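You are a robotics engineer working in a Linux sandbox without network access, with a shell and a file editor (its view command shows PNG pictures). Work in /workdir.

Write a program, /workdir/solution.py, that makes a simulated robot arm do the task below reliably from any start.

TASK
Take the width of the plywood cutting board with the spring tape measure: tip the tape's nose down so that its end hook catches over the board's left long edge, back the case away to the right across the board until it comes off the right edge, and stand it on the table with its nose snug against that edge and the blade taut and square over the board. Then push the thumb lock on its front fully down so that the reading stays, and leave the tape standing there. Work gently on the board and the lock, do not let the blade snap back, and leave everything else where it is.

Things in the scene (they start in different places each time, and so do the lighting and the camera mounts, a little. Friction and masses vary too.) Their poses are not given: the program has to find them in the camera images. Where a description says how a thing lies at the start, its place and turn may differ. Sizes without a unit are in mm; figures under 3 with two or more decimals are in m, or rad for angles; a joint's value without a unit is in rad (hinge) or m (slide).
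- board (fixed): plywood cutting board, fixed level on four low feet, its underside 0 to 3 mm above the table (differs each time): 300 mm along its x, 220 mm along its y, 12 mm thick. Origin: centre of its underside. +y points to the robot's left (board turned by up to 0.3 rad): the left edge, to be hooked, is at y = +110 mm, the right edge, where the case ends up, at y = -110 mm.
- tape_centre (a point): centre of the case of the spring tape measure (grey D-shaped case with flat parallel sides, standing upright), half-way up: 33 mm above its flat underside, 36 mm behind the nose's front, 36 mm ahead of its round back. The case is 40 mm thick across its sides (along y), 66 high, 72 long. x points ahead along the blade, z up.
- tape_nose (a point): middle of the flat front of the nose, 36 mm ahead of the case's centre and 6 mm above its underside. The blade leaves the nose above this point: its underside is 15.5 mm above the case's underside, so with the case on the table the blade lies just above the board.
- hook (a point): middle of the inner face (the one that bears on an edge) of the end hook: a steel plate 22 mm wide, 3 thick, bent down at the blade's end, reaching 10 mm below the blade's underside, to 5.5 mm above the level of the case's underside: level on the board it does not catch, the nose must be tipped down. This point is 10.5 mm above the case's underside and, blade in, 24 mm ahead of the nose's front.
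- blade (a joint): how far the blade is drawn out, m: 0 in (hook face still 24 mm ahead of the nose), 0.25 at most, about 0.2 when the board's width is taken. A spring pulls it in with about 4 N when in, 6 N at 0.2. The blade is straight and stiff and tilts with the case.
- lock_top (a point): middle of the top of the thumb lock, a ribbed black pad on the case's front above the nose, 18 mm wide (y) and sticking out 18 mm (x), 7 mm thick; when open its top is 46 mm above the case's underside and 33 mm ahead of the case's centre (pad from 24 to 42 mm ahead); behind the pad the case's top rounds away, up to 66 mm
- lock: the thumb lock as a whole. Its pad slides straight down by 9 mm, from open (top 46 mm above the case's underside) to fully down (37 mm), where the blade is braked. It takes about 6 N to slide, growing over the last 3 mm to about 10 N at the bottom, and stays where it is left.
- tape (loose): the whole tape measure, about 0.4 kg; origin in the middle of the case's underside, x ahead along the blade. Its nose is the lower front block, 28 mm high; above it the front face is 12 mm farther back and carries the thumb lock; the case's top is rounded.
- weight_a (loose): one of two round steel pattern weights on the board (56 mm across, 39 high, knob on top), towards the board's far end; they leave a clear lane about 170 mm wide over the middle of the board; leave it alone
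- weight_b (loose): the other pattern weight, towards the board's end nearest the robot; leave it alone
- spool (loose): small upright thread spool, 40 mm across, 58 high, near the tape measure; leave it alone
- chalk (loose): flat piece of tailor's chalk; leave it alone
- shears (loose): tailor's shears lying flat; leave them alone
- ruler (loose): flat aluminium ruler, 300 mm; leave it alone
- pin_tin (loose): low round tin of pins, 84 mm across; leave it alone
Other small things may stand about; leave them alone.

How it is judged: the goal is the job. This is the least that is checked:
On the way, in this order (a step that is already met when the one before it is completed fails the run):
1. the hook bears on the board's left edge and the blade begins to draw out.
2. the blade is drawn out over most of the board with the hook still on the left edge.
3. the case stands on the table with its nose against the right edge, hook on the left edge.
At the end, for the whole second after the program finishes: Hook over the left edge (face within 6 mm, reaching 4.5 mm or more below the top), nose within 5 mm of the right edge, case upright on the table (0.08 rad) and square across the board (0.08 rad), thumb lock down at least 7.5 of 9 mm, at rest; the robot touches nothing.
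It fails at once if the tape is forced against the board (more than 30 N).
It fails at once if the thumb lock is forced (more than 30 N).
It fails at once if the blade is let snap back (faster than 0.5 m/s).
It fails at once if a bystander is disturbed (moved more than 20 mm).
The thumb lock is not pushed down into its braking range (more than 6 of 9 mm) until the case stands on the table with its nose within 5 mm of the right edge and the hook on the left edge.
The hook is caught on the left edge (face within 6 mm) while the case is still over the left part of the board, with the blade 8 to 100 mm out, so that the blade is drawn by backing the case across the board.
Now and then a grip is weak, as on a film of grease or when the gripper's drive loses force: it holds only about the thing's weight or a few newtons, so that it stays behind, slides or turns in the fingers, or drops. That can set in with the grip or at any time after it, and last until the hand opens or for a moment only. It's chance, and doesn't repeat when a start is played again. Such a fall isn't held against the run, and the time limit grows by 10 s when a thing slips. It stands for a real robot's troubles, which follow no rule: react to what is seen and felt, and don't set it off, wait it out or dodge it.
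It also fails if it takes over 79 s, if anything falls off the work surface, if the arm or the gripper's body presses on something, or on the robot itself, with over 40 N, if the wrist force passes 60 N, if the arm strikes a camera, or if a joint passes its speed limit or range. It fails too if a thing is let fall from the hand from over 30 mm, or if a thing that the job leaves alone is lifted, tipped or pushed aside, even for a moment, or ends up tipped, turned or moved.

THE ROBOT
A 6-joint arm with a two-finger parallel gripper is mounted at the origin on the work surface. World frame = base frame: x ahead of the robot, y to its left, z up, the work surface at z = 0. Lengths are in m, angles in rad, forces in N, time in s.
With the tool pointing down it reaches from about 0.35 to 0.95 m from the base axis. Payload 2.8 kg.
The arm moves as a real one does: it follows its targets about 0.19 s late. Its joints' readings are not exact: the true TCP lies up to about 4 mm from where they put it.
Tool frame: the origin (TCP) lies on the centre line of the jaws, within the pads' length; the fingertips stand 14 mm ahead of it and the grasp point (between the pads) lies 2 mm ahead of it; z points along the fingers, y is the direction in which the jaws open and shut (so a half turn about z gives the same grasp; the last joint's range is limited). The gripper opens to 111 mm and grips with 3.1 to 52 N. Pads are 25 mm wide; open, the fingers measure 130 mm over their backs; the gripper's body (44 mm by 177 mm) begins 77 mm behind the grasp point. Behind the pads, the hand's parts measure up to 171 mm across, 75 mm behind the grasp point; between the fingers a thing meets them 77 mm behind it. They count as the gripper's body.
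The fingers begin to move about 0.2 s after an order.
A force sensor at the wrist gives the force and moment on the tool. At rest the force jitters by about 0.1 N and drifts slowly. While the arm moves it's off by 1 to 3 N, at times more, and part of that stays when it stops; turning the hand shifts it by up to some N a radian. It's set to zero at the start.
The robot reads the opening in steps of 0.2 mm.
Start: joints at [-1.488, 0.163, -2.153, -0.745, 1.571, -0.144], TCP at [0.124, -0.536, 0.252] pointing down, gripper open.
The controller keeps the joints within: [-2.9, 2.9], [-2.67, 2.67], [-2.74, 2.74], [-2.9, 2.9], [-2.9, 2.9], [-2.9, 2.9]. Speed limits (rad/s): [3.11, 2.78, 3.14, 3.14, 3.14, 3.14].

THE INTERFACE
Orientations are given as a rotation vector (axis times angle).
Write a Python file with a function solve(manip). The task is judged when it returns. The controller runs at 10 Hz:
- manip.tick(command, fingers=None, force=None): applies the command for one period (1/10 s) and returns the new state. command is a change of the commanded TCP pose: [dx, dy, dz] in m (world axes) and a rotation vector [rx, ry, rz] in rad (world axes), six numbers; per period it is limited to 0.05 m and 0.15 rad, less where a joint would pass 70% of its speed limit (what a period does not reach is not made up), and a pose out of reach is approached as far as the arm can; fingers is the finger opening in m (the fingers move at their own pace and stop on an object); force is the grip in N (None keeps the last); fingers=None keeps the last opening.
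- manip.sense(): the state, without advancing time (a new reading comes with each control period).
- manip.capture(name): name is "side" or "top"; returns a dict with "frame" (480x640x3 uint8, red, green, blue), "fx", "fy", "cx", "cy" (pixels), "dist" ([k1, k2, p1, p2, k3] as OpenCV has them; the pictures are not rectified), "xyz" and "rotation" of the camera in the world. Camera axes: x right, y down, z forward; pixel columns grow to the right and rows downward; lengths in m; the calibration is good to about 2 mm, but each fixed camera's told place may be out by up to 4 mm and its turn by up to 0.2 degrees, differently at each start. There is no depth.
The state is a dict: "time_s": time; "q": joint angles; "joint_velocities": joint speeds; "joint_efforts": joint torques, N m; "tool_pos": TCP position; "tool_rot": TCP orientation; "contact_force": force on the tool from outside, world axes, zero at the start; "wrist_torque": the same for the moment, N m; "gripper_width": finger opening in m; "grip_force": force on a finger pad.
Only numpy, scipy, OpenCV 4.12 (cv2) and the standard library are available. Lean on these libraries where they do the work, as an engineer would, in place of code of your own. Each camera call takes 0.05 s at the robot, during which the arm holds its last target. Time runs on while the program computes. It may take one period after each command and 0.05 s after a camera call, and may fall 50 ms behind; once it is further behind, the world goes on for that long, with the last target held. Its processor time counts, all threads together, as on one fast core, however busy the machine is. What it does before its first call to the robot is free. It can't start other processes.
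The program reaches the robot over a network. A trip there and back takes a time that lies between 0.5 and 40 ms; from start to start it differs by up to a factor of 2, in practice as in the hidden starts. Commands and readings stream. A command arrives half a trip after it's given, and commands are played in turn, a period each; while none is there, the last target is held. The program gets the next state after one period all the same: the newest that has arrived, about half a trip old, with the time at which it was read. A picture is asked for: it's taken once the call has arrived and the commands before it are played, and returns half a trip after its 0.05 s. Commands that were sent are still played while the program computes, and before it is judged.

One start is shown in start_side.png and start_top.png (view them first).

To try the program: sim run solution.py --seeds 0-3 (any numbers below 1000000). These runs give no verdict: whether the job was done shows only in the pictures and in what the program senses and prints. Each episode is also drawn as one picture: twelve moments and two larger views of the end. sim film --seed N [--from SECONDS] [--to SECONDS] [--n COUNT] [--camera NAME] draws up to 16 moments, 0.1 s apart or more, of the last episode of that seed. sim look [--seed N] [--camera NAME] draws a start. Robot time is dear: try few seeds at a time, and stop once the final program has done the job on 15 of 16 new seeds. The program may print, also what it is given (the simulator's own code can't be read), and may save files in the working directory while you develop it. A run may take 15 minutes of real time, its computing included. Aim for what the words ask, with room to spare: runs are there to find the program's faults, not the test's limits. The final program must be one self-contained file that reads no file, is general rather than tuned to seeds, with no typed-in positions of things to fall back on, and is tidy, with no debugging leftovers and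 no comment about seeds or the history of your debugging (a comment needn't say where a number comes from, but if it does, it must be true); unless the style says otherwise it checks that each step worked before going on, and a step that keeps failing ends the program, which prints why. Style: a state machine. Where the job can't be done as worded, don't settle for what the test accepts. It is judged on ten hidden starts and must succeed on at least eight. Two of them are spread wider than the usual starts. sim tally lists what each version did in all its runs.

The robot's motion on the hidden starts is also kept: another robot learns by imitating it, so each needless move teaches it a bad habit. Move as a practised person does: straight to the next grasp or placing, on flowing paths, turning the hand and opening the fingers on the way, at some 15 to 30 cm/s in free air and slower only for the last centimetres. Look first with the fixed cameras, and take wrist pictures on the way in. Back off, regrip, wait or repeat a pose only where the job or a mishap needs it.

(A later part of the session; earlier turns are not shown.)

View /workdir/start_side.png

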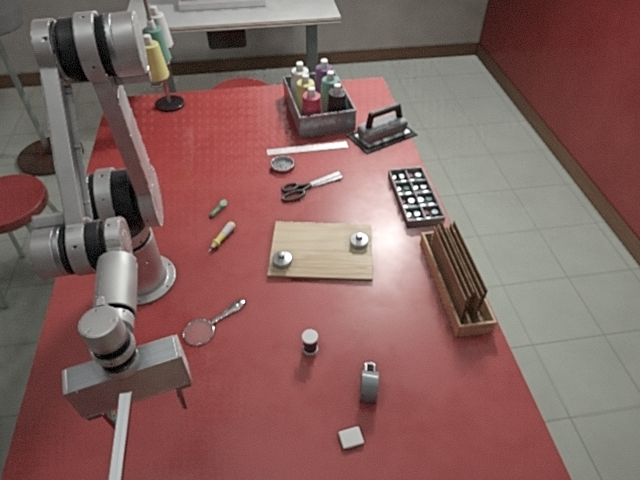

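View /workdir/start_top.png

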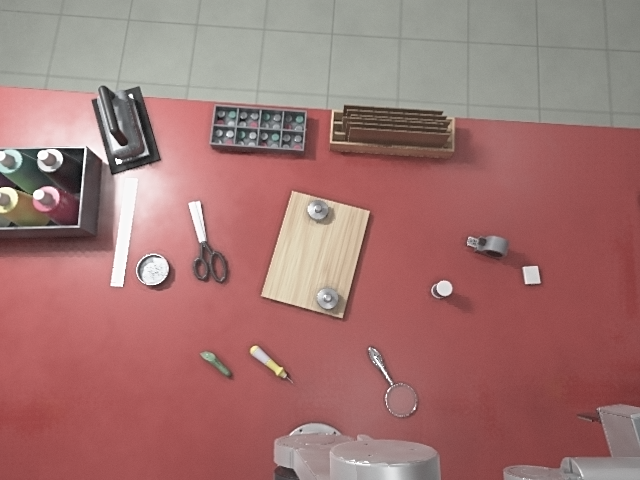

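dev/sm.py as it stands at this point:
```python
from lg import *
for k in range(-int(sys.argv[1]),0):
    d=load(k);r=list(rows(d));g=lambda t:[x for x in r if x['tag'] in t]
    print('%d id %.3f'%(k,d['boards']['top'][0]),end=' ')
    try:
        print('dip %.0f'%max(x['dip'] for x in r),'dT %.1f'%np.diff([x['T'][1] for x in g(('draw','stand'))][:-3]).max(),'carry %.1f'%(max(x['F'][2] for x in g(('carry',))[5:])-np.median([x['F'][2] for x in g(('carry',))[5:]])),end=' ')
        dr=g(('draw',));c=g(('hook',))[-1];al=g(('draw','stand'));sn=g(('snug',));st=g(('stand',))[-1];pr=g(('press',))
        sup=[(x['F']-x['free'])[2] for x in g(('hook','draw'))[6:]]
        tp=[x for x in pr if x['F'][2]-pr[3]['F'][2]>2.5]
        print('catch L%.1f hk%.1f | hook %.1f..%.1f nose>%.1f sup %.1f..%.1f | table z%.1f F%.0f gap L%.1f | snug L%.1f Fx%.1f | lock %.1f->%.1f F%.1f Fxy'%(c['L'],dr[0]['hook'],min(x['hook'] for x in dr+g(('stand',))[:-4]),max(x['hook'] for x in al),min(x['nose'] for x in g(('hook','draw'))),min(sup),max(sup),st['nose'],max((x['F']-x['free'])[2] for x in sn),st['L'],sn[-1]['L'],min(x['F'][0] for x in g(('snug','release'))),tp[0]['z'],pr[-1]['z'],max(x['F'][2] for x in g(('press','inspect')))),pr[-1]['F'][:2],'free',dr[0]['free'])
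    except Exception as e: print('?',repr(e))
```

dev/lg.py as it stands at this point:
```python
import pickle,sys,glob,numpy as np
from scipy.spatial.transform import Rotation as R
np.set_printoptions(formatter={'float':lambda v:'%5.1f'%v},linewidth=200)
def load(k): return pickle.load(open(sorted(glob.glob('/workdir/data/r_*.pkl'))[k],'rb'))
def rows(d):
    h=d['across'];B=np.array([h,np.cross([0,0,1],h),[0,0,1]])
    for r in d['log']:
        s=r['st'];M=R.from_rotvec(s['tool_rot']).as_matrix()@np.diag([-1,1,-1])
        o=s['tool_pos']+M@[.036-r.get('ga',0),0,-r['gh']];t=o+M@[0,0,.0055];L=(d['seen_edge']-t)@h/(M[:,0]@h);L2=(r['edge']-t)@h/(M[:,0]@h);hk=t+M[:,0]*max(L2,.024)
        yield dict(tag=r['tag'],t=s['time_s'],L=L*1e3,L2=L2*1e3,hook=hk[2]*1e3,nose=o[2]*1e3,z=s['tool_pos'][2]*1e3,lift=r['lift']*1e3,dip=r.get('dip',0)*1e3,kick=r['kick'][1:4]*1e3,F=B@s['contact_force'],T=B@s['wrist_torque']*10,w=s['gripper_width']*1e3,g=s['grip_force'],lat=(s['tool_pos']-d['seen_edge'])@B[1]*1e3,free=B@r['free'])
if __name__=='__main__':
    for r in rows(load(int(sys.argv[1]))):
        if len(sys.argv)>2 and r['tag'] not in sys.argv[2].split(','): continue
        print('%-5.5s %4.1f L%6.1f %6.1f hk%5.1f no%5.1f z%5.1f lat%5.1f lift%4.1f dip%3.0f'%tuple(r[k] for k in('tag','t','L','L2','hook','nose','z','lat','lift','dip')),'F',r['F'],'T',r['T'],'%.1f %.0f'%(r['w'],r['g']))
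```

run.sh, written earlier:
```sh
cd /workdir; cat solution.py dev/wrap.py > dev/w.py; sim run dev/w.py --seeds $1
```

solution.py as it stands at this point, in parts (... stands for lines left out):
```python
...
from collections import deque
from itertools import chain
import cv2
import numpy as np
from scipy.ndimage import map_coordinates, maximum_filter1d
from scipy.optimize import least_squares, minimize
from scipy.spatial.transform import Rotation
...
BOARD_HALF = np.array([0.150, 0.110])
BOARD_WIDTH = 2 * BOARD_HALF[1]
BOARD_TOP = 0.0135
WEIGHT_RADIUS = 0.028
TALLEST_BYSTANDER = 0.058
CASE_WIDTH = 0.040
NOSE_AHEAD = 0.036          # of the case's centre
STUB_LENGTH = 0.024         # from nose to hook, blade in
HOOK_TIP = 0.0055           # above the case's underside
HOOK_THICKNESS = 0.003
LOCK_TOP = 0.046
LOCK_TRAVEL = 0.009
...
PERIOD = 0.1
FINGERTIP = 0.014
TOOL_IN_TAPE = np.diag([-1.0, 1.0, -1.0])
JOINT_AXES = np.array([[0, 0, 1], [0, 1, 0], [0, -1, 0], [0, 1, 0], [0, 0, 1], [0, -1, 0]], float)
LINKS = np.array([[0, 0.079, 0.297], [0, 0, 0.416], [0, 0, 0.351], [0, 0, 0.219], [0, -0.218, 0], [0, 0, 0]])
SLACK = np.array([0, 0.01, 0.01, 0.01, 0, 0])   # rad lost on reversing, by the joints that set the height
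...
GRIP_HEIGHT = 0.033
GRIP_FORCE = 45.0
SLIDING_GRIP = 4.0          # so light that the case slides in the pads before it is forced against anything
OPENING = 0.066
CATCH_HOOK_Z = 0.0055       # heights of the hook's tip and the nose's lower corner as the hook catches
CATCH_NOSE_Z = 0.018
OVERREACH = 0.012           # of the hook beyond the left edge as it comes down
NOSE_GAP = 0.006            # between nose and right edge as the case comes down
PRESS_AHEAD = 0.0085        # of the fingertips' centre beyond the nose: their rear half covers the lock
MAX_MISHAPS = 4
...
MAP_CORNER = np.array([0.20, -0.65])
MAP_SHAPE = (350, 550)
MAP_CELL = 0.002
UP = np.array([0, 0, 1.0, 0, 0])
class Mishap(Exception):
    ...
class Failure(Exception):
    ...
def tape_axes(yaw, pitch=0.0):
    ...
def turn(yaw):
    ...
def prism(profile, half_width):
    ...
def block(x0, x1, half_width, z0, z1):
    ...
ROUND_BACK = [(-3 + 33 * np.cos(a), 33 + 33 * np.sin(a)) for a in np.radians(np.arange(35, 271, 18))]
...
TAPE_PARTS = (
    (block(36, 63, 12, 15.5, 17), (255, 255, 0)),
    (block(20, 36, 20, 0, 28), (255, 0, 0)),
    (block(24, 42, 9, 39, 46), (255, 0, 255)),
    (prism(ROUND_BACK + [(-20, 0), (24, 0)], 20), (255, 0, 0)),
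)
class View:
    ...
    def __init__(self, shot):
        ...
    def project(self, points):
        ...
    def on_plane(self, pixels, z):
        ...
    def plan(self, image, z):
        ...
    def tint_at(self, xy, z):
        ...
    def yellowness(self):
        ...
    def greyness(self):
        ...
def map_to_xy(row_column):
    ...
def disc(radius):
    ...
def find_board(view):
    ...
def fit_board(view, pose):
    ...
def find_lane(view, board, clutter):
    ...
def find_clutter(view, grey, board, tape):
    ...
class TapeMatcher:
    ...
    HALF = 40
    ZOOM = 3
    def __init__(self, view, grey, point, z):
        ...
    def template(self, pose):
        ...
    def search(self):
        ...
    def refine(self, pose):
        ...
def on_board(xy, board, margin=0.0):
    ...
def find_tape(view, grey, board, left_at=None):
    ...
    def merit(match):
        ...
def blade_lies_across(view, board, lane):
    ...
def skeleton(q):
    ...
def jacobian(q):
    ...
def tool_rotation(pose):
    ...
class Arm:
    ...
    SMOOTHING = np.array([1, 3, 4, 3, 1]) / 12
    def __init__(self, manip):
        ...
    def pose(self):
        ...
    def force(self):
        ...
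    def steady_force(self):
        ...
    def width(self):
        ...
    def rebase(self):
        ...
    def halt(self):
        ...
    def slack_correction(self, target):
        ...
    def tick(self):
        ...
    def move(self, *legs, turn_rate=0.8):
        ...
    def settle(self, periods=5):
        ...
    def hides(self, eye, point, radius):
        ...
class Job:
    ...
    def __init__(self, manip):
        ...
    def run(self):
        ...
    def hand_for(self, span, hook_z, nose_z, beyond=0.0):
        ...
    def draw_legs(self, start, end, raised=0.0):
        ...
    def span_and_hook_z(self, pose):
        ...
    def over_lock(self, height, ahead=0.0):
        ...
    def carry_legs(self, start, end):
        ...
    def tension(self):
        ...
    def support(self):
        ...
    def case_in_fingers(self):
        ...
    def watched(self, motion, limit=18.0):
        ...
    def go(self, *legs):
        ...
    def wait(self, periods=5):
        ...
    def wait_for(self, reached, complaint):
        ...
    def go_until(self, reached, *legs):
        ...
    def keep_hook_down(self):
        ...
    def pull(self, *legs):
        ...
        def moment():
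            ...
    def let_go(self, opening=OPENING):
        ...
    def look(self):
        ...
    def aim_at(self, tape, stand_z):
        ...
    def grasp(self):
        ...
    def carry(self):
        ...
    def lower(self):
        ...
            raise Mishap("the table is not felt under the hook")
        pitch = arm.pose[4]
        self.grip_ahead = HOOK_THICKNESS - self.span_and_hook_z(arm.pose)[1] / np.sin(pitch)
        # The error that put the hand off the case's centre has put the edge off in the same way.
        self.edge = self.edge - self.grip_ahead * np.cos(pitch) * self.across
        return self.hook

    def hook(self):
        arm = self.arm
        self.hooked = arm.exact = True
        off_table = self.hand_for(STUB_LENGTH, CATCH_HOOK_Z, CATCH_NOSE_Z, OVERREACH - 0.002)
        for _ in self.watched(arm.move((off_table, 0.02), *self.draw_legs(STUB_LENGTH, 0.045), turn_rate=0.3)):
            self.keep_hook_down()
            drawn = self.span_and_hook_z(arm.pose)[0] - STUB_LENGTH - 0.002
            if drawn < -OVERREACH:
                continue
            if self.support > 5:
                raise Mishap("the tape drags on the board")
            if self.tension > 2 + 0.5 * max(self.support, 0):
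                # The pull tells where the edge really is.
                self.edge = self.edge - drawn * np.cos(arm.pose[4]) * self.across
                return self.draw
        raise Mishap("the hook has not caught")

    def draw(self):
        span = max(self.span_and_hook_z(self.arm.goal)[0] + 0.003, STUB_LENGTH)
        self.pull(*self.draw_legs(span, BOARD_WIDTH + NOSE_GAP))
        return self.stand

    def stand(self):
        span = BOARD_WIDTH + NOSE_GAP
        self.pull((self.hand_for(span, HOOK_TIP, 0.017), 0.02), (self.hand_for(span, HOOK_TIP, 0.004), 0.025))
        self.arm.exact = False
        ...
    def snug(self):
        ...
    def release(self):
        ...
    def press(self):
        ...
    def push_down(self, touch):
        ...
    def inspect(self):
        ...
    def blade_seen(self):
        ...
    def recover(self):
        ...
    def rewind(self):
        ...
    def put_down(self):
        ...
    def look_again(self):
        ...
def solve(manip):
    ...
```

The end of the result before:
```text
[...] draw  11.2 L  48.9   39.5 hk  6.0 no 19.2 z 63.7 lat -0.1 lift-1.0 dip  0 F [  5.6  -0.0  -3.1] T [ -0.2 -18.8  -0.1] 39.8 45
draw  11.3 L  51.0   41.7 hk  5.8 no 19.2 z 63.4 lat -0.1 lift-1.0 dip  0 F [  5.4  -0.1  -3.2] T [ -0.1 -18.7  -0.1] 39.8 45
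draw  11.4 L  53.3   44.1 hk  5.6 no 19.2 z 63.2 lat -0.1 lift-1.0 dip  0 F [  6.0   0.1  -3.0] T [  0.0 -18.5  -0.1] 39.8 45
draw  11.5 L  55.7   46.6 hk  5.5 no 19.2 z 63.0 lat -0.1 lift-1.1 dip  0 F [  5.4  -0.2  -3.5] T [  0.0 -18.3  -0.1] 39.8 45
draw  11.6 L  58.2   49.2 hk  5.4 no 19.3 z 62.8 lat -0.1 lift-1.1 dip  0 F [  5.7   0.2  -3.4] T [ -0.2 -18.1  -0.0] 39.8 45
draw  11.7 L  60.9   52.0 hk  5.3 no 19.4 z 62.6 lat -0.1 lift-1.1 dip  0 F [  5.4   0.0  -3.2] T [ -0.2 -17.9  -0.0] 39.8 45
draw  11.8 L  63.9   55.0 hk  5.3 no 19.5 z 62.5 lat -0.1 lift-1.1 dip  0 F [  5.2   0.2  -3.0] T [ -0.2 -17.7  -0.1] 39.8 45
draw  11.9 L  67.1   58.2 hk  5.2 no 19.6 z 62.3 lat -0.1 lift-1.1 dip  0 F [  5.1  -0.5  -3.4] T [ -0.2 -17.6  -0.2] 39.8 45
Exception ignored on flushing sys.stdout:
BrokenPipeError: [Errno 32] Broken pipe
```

```bash
cd /workdir && python3 - <<'E'
s=open('solution.py').read()
a=s.index("    def hook(self):");b=s.index("    def draw(self):")
s=s[:a]+'''    def hook(self):
        """Lift the hook off the table and back it, at that height, up to the edge."""
        arm = self.arm
        self.hooked = arm.exact = True
        legs = [(self.hand_for(STUB_LENGTH, CATCH_HOOK_Z, CATCH_NOSE_Z, beyond), speed)
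                for beyond, speed in ((OVERREACH - 0.002, 0.02), (0.006, 0.02), (-0.018, 0.013))]
        for _ in self.watched(arm.move(*legs)):
            past_edge = (self.span_and_hook_z(arm.pose)[0] - STUB_LENGTH) * np.cos(arm.pose[4])
            if past_edge < 0.003 - OVERREACH:
                continue
            self.keep_hook_down()
            if self.support > 5:
                raise Mishap("the tape drags on the board")
            if self.tension > 2 + 0.5 * max(self.support, 0):
                # The pull tells where the edge really is.
                self.edge = self.edge - (past_edge - 0.001) * self.across
                arm.halt()
                return self.draw
        raise Mishap("the hook has not caught")

'''+s[b:]
open('solution.py','w').write(s)
E
bash dev/run.sh 103-104; python3 dev/sm.py 2; for k in 1 2; do python3 dev/lg.py -$k hook,draw 2>/dev/null| head -42; echo; done
```

```text
seed 103: ran (23.8 s, 0.27 s of it while the program computed)
  peaks (forces smoothed over 0.04 s; joint_speed as a share of its limit): {'wrist_N': 17.45, 'joint_speed': 0.3}
  printed:
    The tape stands locked at the right edge, its blade across the board.
    id 0.595 board [0.595 0.034 0.213] pick [ 0.477 -0.41   0.033  1.167  0.   ] lane 0.006 ahead 6.0
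seed 104: ran (22.23 s, 0.2 s of it while the program computed)
  peaks (forces smoothed over 0.04 s; joint_speed as a share of its limit): {'wrist_N': 17.29, 'joint_speed': 0.43}
  printed:
    The tape stands locked at the right edge, its blade across the board.
    id 0.549 board [ 0.549  0.021 -0.224] pick [ 0.523 -0.229  0.033  1.667  0.   ] lane 0.001 ahead -0.3
seed 103 drawn, picture: /workdir/pics/film_50_103.png
seed 104 drawn, picture: /workdir/pics/film_50_104.png
2 run
-2 id 0.549 dip 12 dT 1.5 carry 0.9 catch L23.2 hk5.4 | hook 1.7..5.7 nose>14.3 sup -1.3..1.9 | table z-0.5 F10 gap L225.2 | snug L219.6 Fx-7.5 | lock 61.8->52.8 F17.0 Fxy [  1.8   0.2] free [ -0.1   0.0  -4.7]
-1 id 0.595 dip 24 dT 1.1 carry 1.0 catch L38.6 hk3.6 | hook -0.3..7.8 nose>14.3 sup -1.4..1.5 | table z-0.5 F11 gap L236.5 | snug L230.7 Fx-7.0 | lock 61.9->53.4 F16.6 Fxy [  1.5   2.6] free [ -0.2   0.1  -4.4]
hook   8.8 L  14.7    8.7 hk  1.8 no 14.4 z 60.1 lat -0.4 lift 0.0 dip  0 F [  0.2   0.9   1.8] T [  1.7  -4.0  -1.1] 39.8 45
hook   8.9 L  14.7    8.7 hk  1.8 no 14.3 z 60.1 lat -0.4 lift 0.0 dip  0 F [  0.2   0.8   2.1] T [  1.5  -4.0  -1.0] 39.8 45
hook   9.0 L  14.7    8.7 hk  1.8 no 14.4 z 60.1 lat -0.4 lift 0.0 dip  0 F [  0.2   0.9   1.6] T [  1.6  -4.9  -1.1] 39.8 45
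hook   9.1 L  14.7    8.7 hk  2.3 no 14.9 z 60.7 lat -0.0 lift 0.0 dip  0 F [  0.2  -0.4  -4.1] T [ -0.4 -10.7   0.0] 39.8 45
hook   9.2 L  14.9    8.9 hk  3.7 no 16.3 z 62.0 lat  1.0 lift 0.0 dip  0 F [  0.2   0.1  -4.7] T [  0.1 -10.8  -0.1] 39.8 45
hook   9.3 L  14.9    8.9 hk  5.5 no 18.1 z 63.8 lat  1.2 lift 0.0 dip  0 F [  0.1  -0.1  -3.9] T [ -0.1 -10.6   0.1] 39.8 45
hook   9.4 L  15.1    9.0 hk  5.6 no 18.1 z 63.9 lat  1.8 lift 0.0 dip  0 F [  0.2   0.1  -4.6] T [ -0.3 -10.7   0.1] 39.8 45
hook   9.5 L  16.6   10.6 hk  5.8 no 18.4 z 64.1 lat  2.0 lift 0.0 dip  0 F [  0.1   0.1  -4.7] T [ -0.1 -11.0  -0.0] 39.8 45
hook   9.6 L  20.2   14.1 hk  6.8 no 19.4 z 65.1 lat  1.2 lift 0.0 dip  0 F [ -0.0   0.4  -4.4] T [ -0.2 -10.8  -0.0] 39.8 45
hook   9.7 L  23.6   17.6 hk  7.1 no 19.6 z 65.4 lat  0.9 lift-0.2 dip  0 F [  0.3   0.0  -3.9] T [ -0.1 -10.5   0.0] 39.8 45
hook   9.8 L  26.4   20.4 hk  5.9 no 18.5 z 64.2 lat  1.2 lift-0.3 dip  0 F [ -0.0   0.2  -4.1] T [ -0.2 -10.6   0.0] 39.8 45
hook   9.9 L  28.6   22.6 hk  4.8 no 17.3 z 63.1 lat  1.6 lift-0.4 dip  0 F [  0.1  -0.0  -4.3] T [ -0.1 -10.7  -0.1] 39.8 45
hook  10.0 L  30.6   24.5 hk  4.0 no 16.8 z 62.6 lat  1.6 lift-0.3 dip  0 F [ -0.0  -0.1  -4.3] T [ -0.2 -10.8  -0.2] 39.8 45
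hook  10.1 L  32.3   26.3 hk  2.8 no 16.8 z 62.6 lat  1.4 lift-0.1 dip  0 F [  0.0  -0.0  -4.3] T [ -0.2 -10.8   0.1] 39.8 45
hook  10.2 L  34.0   28.0 hk  1.8 no 17.0 z 62.8 lat  1.3 lift 0.0 dip  0 F [  0.1   0.2  -4.3] T [ -0.2 -10.7  -0.0] 39.8 45
hook  10.3 L  35.7   29.7 hk  0.8 no 17.3 z 63.0 lat  1.2 lift 0.1 dip  0 F [  0.0  -0.0  -4.3] T [ -0.2 -10.7   0.0] 39.8 45
hook  10.4 L  37.4   31.4 hk -0.1 no 17.5 z 63.2 lat  1.1 lift 0.3 dip  0 F [  0.2  -0.1  -4.5] T [ -0.2 -10.7  -0.2] 39.8 45
hook  10.5 L  38.6   32.6 hk -0.8 no 17.5 z 63.3 lat  1.0 lift 0.3 dip  0 F [  5.4   0.2  -4.5] T [  0.7 -21.5  -0.6] 39.8 45
draw  10.6 L  39.7   26.5 hk  3.6 no 17.8 z 63.6 lat  0.8 lift 0.4 dip  0 F [  6.9   0.7  -3.1] T [  1.2 -22.4  -1.1] 39.8 45
draw  10.7 L  40.1   26.9 hk  3.5 no 17.9 z 63.7 lat  0.7 lift 0.4 dip  0 F [  6.8   0.7  -2.9] T [  1.2 -22.3  -0.9] 39.8 45
draw  10.8 L  39.7   26.6 hk  3.6 no 17.8 z 63.5 lat  0.7 lift 0.5 dip  0 F [  6.6   0.5  -3.2] T [ -0.0 -21.4  -0.4] 39.8 45
draw  10.9 L  39.1   26.1 hk  3.3 no 16.9 z 62.7 lat  0.9 lift 0.6 dip  0 F [  6.5  -0.7  -3.2] T [ -1.4 -21.5   0.5] 39.8 45
draw  11.0 L  39.1   26.3 hk  3.0 no 16.3 z 62.1 lat  1.2 lift 0.7 dip  0 F [  6.4  -0.6  -3.2] T [ -2.0 -21.8   0.8] 39.8 45
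draw  11.1 L  39.6   27.0 hk  3.1 no 16.4 z 62.2 lat  1.2 lift 0.9 dip  0 F [  5.8  -1.2  -3.5] T [ -2.2 -21.2   0.9] 39.8 45
draw  11.2 L  40.3   28.1 hk  3.2 no 16.5 z 62.2 lat  1.2 lift 1.1 dip  0 F [  5.8  -1.3  -3.8] T [ -2.7 -20.7   1.0] 39.8 45
draw  11.3 L  41.2   29.2 hk  3.2 no 16.5 z 62.2 lat  1.3 lift 1.2 dip  0 F [  5.4  -1.4  -4.0] T [ -2.9 -20.4   1.0] 39.8 45
draw  11.4 L  42.2   30.4 hk  3.2 no 16.5 z 62.1 lat  1.4 lift 1.4 dip  0 F [  6.0  -1.2  -3.9] T [ -2.9 -20.1   0.9] 39.8 45
draw  11.5 L  43.3   31.7 hk  3.2 no 16.5 z 62.0 lat  1.5 lift 1.6 dip  0 F [  5.3  -1.3  -4.3] T [ -2.5 -19.8   0.7] 39.8 45
draw  11.6 L  44.5   33.1 hk  3.2 no 16.6 z 62.0 lat  1.6 lift 1.8 dip  0 F [  5.6  -1.0  -4.4] T [ -2.8 -19.4   0.7] 39.8 45
draw  11.7 L  45.9   34.7 hk  3.3 no 16.7 z 61.9 lat  1.6 lift 2.0 dip  0 F [  5.1  -1.2  -4.3] T [ -2.9 -19.1   0.7] 39.8 45
draw  11.8 L  47.4   36.3 hk  3.3 no 16.8 z 61.8 lat  1.7 lift 2.2 dip  0 F [  4.8  -0.9  -4.2] T [ -2.6 -18.6   0.4] 39.8 45
draw  11.9 L  49.0   38.1 hk  3.4 no 17.0 z 61.8 lat  1.8 lift 2.4 dip  0 F [  4.4  -1.2  -5.5] T [ -2.0 -18.0   0.2] 39.8 45
draw  12.0 L  51.0   40.1 hk  4.5 no 18.2 z 62.8 lat  1.7 lift 2.6 dip  4 F [  4.5   0.5  -5.5] T [  0.6 -17.4  -0.3] 39.8 45
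draw  12.1 L  53.3   42.6 hk  6.5 no 20.5 z 64.9 lat  0.9 lift 2.7 dip  8 F [  4.2   0.3  -5.5] T [  0.9 -17.1  -0.3] 39.8 45
draw  12.2 L  55.7   45.1 hk  7.7 no 22.1 z 66.2 lat  0.3 lift 2.5 dip 11 F [  4.6   0.5  -5.0] T [  0.8 -16.8  -0.3] 39.8 45
draw  12.3 L  58.2   47.7 hk  7.8 no 22.6 z 66.5 lat  0.1 lift 2.2 dip 13 F [  4.7   0.9  -5.0] T [  1.8 -16.9  -0.3] 39.8 45
draw  12.4 L  60.7   50.3 hk  7.5 no 22.5 z 66.2 lat  0.0 lift 1.9 dip 14 F [  5.5   0.7  -4.1] T [  1.9 -17.9  -0.2] 39.8 45
draw  12.5 L  63.5   53.1 hk  7.2 no 22.5 z 66.0 lat -0.1 lift 1.5 dip 14 F [  5.8   0.3  -3.4] T [  1.3 -18.1  -0.2] 39.8 45
draw  12.6 L  66.4   56.1 hk  6.9 no 22.4 z 65.6 lat -0.2 lift 1.2 dip 14 F [  5.4   0.0  -3.4] T [  0.5 -18.2  -0.2] 39.8 45
draw  12.7 L  69.6   59.4 hk  6.4 no 22.2 z 65.2 lat -0.3 lift 1.0 dip 14 F [  5.5  -0.2  -3.0] T [ -0.1 -18.0  -0.1] 39.8 45
draw  12.8 L  73.0   62.8 hk  6.0 no 22.1 z 64.8 lat -0.3 lift 0.7 dip 14 F [  5.0  -0.2  -3.6] T [ -0.2 -17.9  -0.1] 39.8 45
draw  12.9 L  76.6   66.5 hk  5.7 no 21.9 z 64.4 lat -0.3 lift 0.5 dip 14 F [  5.5   0.4  -2.9] T [ -0.4 -17.8  -0.2] 39.8 45

hook   7.7 L   7.0    7.3 hk  1.8 no 14.3 z 64.4 lat -0.9 lift 0.0 dip  0 F [ -1.1   0.5   3.1] T [  1.1  -0.9  -0.7] 39.8 45
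hook   7.8 L   7.0    7.3 hk  1.7 no 14.3 z 64.4 lat -0.9 lift 0.0 dip  0 F [ -1.0   0.7   3.1] T [  1.1  -0.8  -0.5] 39.8 45
hook   7.9 L   7.0    7.3 hk  1.7 no 14.3 z 64.4 lat -0.9 lift 0.0 dip  0 F [ -1.0   0.5   3.0] T [  0.9  -1.2  -0.5] 39.8 45
hook   8.0 L   7.1    7.4 hk  2.4 no 15.0 z 65.1 lat -0.6 lift 0.0 dip  0 F [ -0.1   0.3  -4.9] T [ -0.0 -11.2  -0.1] 39.8 45
hook   8.1 L   6.9    7.2 hk  4.7 no 17.2 z 67.3 lat -0.8 lift 0.0 dip  0 F [ -0.0   0.6  -4.5] T [ -0.0 -10.9  -0.1] 39.8 45
hook   8.2 L   6.5    6.8 hk  7.3 no 19.8 z 69.9 lat -1.3 lift 0.0 dip  0 F [  0.0  -0.1  -4.1] T [ -0.3 -10.9   0.2] 39.8 45
hook   8.3 L   8.9    9.2 hk  7.8 no 20.3 z 70.4 lat -0.1 lift 0.0 dip  0 F [  0.1   0.4  -4.4] T [ -0.2 -10.8   0.1] 39.8 45
hook   8.4 L  12.7   13.0 hk  7.8 no 20.3 z 70.4 lat  0.1 lift 0.0 dip  0 F [ -0.3   0.3  -4.7] T [  0.1 -10.8  -0.1] 39.8 45
hook   8.5 L  15.3   15.6 hk  8.0 no 20.5 z 70.6 lat -0.5 lift-0.3 dip  0 F [ -0.2   0.1  -4.4] T [ -0.2 -10.9   0.1] 39.8 45
hook   8.6 L  17.7   18.0 hk  7.8 no 20.3 z 70.4 lat -0.7 lift-0.5 dip  0 F [ -0.0  -0.0  -4.6] T [ -0.2 -10.9  -0.0] 39.8 45
hook   8.7 L  19.8   20.1 hk  7.5 no 20.0 z 70.1 lat -0.8 lift-0.8 dip  0 F [  0.1   0.2  -4.5] T [ -0.0 -10.9   0.1] 39.8 45
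hook   8.8 L  21.6   21.9 hk  7.3 no 19.7 z 69.9 lat -0.8 lift-1.0 dip  0 F [  0.1   0.1  -4.4] T [ -0.0 -10.9   0.0] 39.8 45
hook   8.9 L  23.2   23.5 hk  7.0 no 19.5 z 69.6 lat -0.8 lift-1.2 dip  0 F [  3.3   0.1  -4.6] T [  0.2 -17.7  -0.2] 39.8 45
draw   9.0 L  23.9   26.1 hk  5.4 no 19.3 z 69.4 lat -0.9 lift-1.3 dip  0 F [  6.8   1.1  -3.2] T [  1.7 -23.0  -1.0] 39.8 45
draw   9.1 L  23.9   26.2 hk  5.4 no 19.3 z 69.4 lat -1.0 lift-1.4 dip  0 F [  6.0   1.1  -3.6] T [  2.2 -22.3  -1.2] 39.8 45
draw   9.2 L  23.7   25.9 hk  5.7 no 19.4 z 69.5 lat -1.3 lift-1.5 dip  0 F [  5.1   0.9  -4.3] T [  1.6 -20.7  -1.0] 39.8 45
draw   9.3 L  23.5   25.7 hk  5.4 no 18.7 z 68.8 lat -1.2 lift-1.7 dip  0 F [  5.9  -0.1  -3.0] T [  0.0 -20.8  -0.1] 39.8 45
draw   9.4 L  23.7   25.9 hk  5.3 no 18.4 z 68.4 lat -1.2 lift-1.8 dip  0 F [  6.4  -0.3  -3.7] T [ -0.6 -22.2   0.1] 39.8 45
draw   9.5 L  24.4   26.5 hk  5.4 no 18.3 z 68.2 lat -1.2 lift-1.8 dip  0 F [  6.1  -0.3  -3.2] T [ -0.6 -21.9   0.2] 39.8 45
draw   9.6 L  25.4   27.4 hk  5.4 no 18.3 z 68.0 lat -1.2 lift-1.9 dip  0 F [  6.1   0.1  -3.5] T [ -0.5 -21.5   0.2] 39.8 45
draw   9.7 L  26.4   28.4 hk  5.4 no 18.3 z 67.8 lat -1.2 lift-2.0 dip  0 F [  6.0  -0.5  -2.8] T [ -0.7 -21.3   0.3] 39.8 45
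draw   9.8 L  27.6   29.6 hk  5.3 no 18.2 z 67.6 lat -1.1 lift-2.0 dip  0 F [  5.9  -0.6  -3.1] T [ -0.8 -21.1   0.1] 39.8 45
draw   9.9 L  28.9   30.9 hk  5.2 no 18.2 z 67.3 lat -1.1 lift-2.0 dip  0 F [  5.3  -0.3  -3.0] T [ -0.6 -20.7   0.2] 39.8 45
draw  10.0 L  30.3   32.3 hk  5.0 no 18.1 z 67.0 lat -1.0 lift-2.0 dip  0 F [  5.4   0.0  -3.4] T [ -0.6 -20.2   0.1] 39.8 45
draw  10.1 L  31.9   33.8 hk  4.9 no 18.1 z 66.7 lat -1.0 lift-2.0 dip  0 F [  5.4  -0.2  -2.8] T [ -0.8 -20.3   0.1] 39.8 45
draw  10.2 L  33.5   35.4 hk  4.8 no 18.2 z 66.5 lat -0.9 lift-1.9 dip  0 F [  5.6  -0.5  -3.1] T [ -1.0 -19.8   0.2] 39.8 45
draw  10.3 L  35.2   37.1 hk  4.8 no 18.2 z 66.2 lat -0.9 lift-1.9 dip  0 F [  5.6  -0.3  -2.8] T [ -1.0 -19.6   0.2] 39.8 45
draw  10.4 L  37.1   38.9 hk  4.7 no 18.3 z 66.0 lat -0.9 lift-1.8 dip  0 F [  5.4  -0.8  -3.4] T [ -1.3 -19.4   0.1] 39.8 45
draw  10.5 L  39.1   40.9 hk  4.7 no 18.4 z 65.8 lat -0.8 lift-1.8 dip  0 F [  5.6  -0.8  -3.0] T [ -1.3 -19.2   0.1] 39.8 45
draw  10.6 L  41.3   43.1 hk  4.7 no 18.5 z 65.5 lat -0.8 lift-1.7 dip  0 F [  5.6  -1.1  -3.4] T [ -1.4 -18.9   0.1] 39.8 45
draw  10.7 L  43.6   45.4 hk  4.7 no 18.7 z 65.3 lat -0.8 lift-1.7 dip  0 F [  5.2  -0.8  -3.3] T [ -1.6 -18.7   0.0] 39.8 45
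draw  10.8 L  46.0   47.8 hk  4.7 no 18.8 z 65.1 lat -0.8 lift-1.6 dip  0 F [  5.5  -0.7  -3.7] T [ -1.6 -18.2   0.0] 39.8 45
draw  10.9 L  48.7   50.5 hk  4.6 no 18.9 z 64.9 lat -0.7 lift-1.5 dip  0 F [  4.8  -1.0  -3.5] T [ -1.7 -18.0  -0.0] 39.8 45
draw  11.0 L  51.6   53.3 hk  4.6 no 19.1 z 64.7 lat -0.7 lift-1.5 dip  0 F [  5.3  -0.7  -3.5] T [ -2.0 -17.7  -0.2] 39.8 45
draw  11.1 L  54.6   56.3 hk  4.6 no 19.3 z 64.5 lat -0.7 lift-1.4 dip  0 F [  5.0  -1.3  -4.1] T [ -2.3 -17.4  -0.2] 39.8 45
draw  11.2 L  57.9   59.6 hk  4.6 no 19.5 z 64.4 lat -0.7 lift-1.3 dip  0 F [  5.2  -1.3  -4.0] T [ -2.7 -17.1  -0.3] 39.8 45
draw  11.3 L  61.4   63.1 hk  4.6 no 19.7 z 64.2 lat -0.6 lift-1.3 dip  0 F [  4.7  -1.1  -4.3] T [ -2.6 -17.0  -0.2] 39.8 45
draw  11.4 L  65.1   66.8 hk  4.6 no 19.9 z 64.1 lat -0.6 lift-1.2 dip  0 F [  5.3  -0.7  -4.5] T [ -2.6 -16.5  -0.4] 39.8 45
draw  11.5 L  69.1   70.8 hk  4.6 no 20.2 z 63.9 lat -0.5 lift-1.1 dip  0 F [  5.2  -0.7  -4.5] T [ -2.2 -16.4  -0.3] 39.8 45
draw  11.6 L  73.3   75.0 hk  4.6 no 20.4 z 63.8 lat -0.5 lift-1.0 dip  0 F [  5.2  -0.8  -4.2] T [ -2.7 -16.3  -0.6] 39.8 45
draw  11.7 L  77.8   79.5 hk  4.7 no 20.6 z 63.7 lat -0.5 lift-1.0 dip  0 F [  4.9  -0.7  -4.7] T [ -2.0 -15.6  -0.6] 39.8 45
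draw  11.8 L  82.4   84.0 hk  4.9 no 20.9 z 63.6 lat -0.4 lift-0.9 dip  0 F [  5.3  -0.2  -5.6] T [ -1.4 -14.9  -0.6] 39.8 45
```

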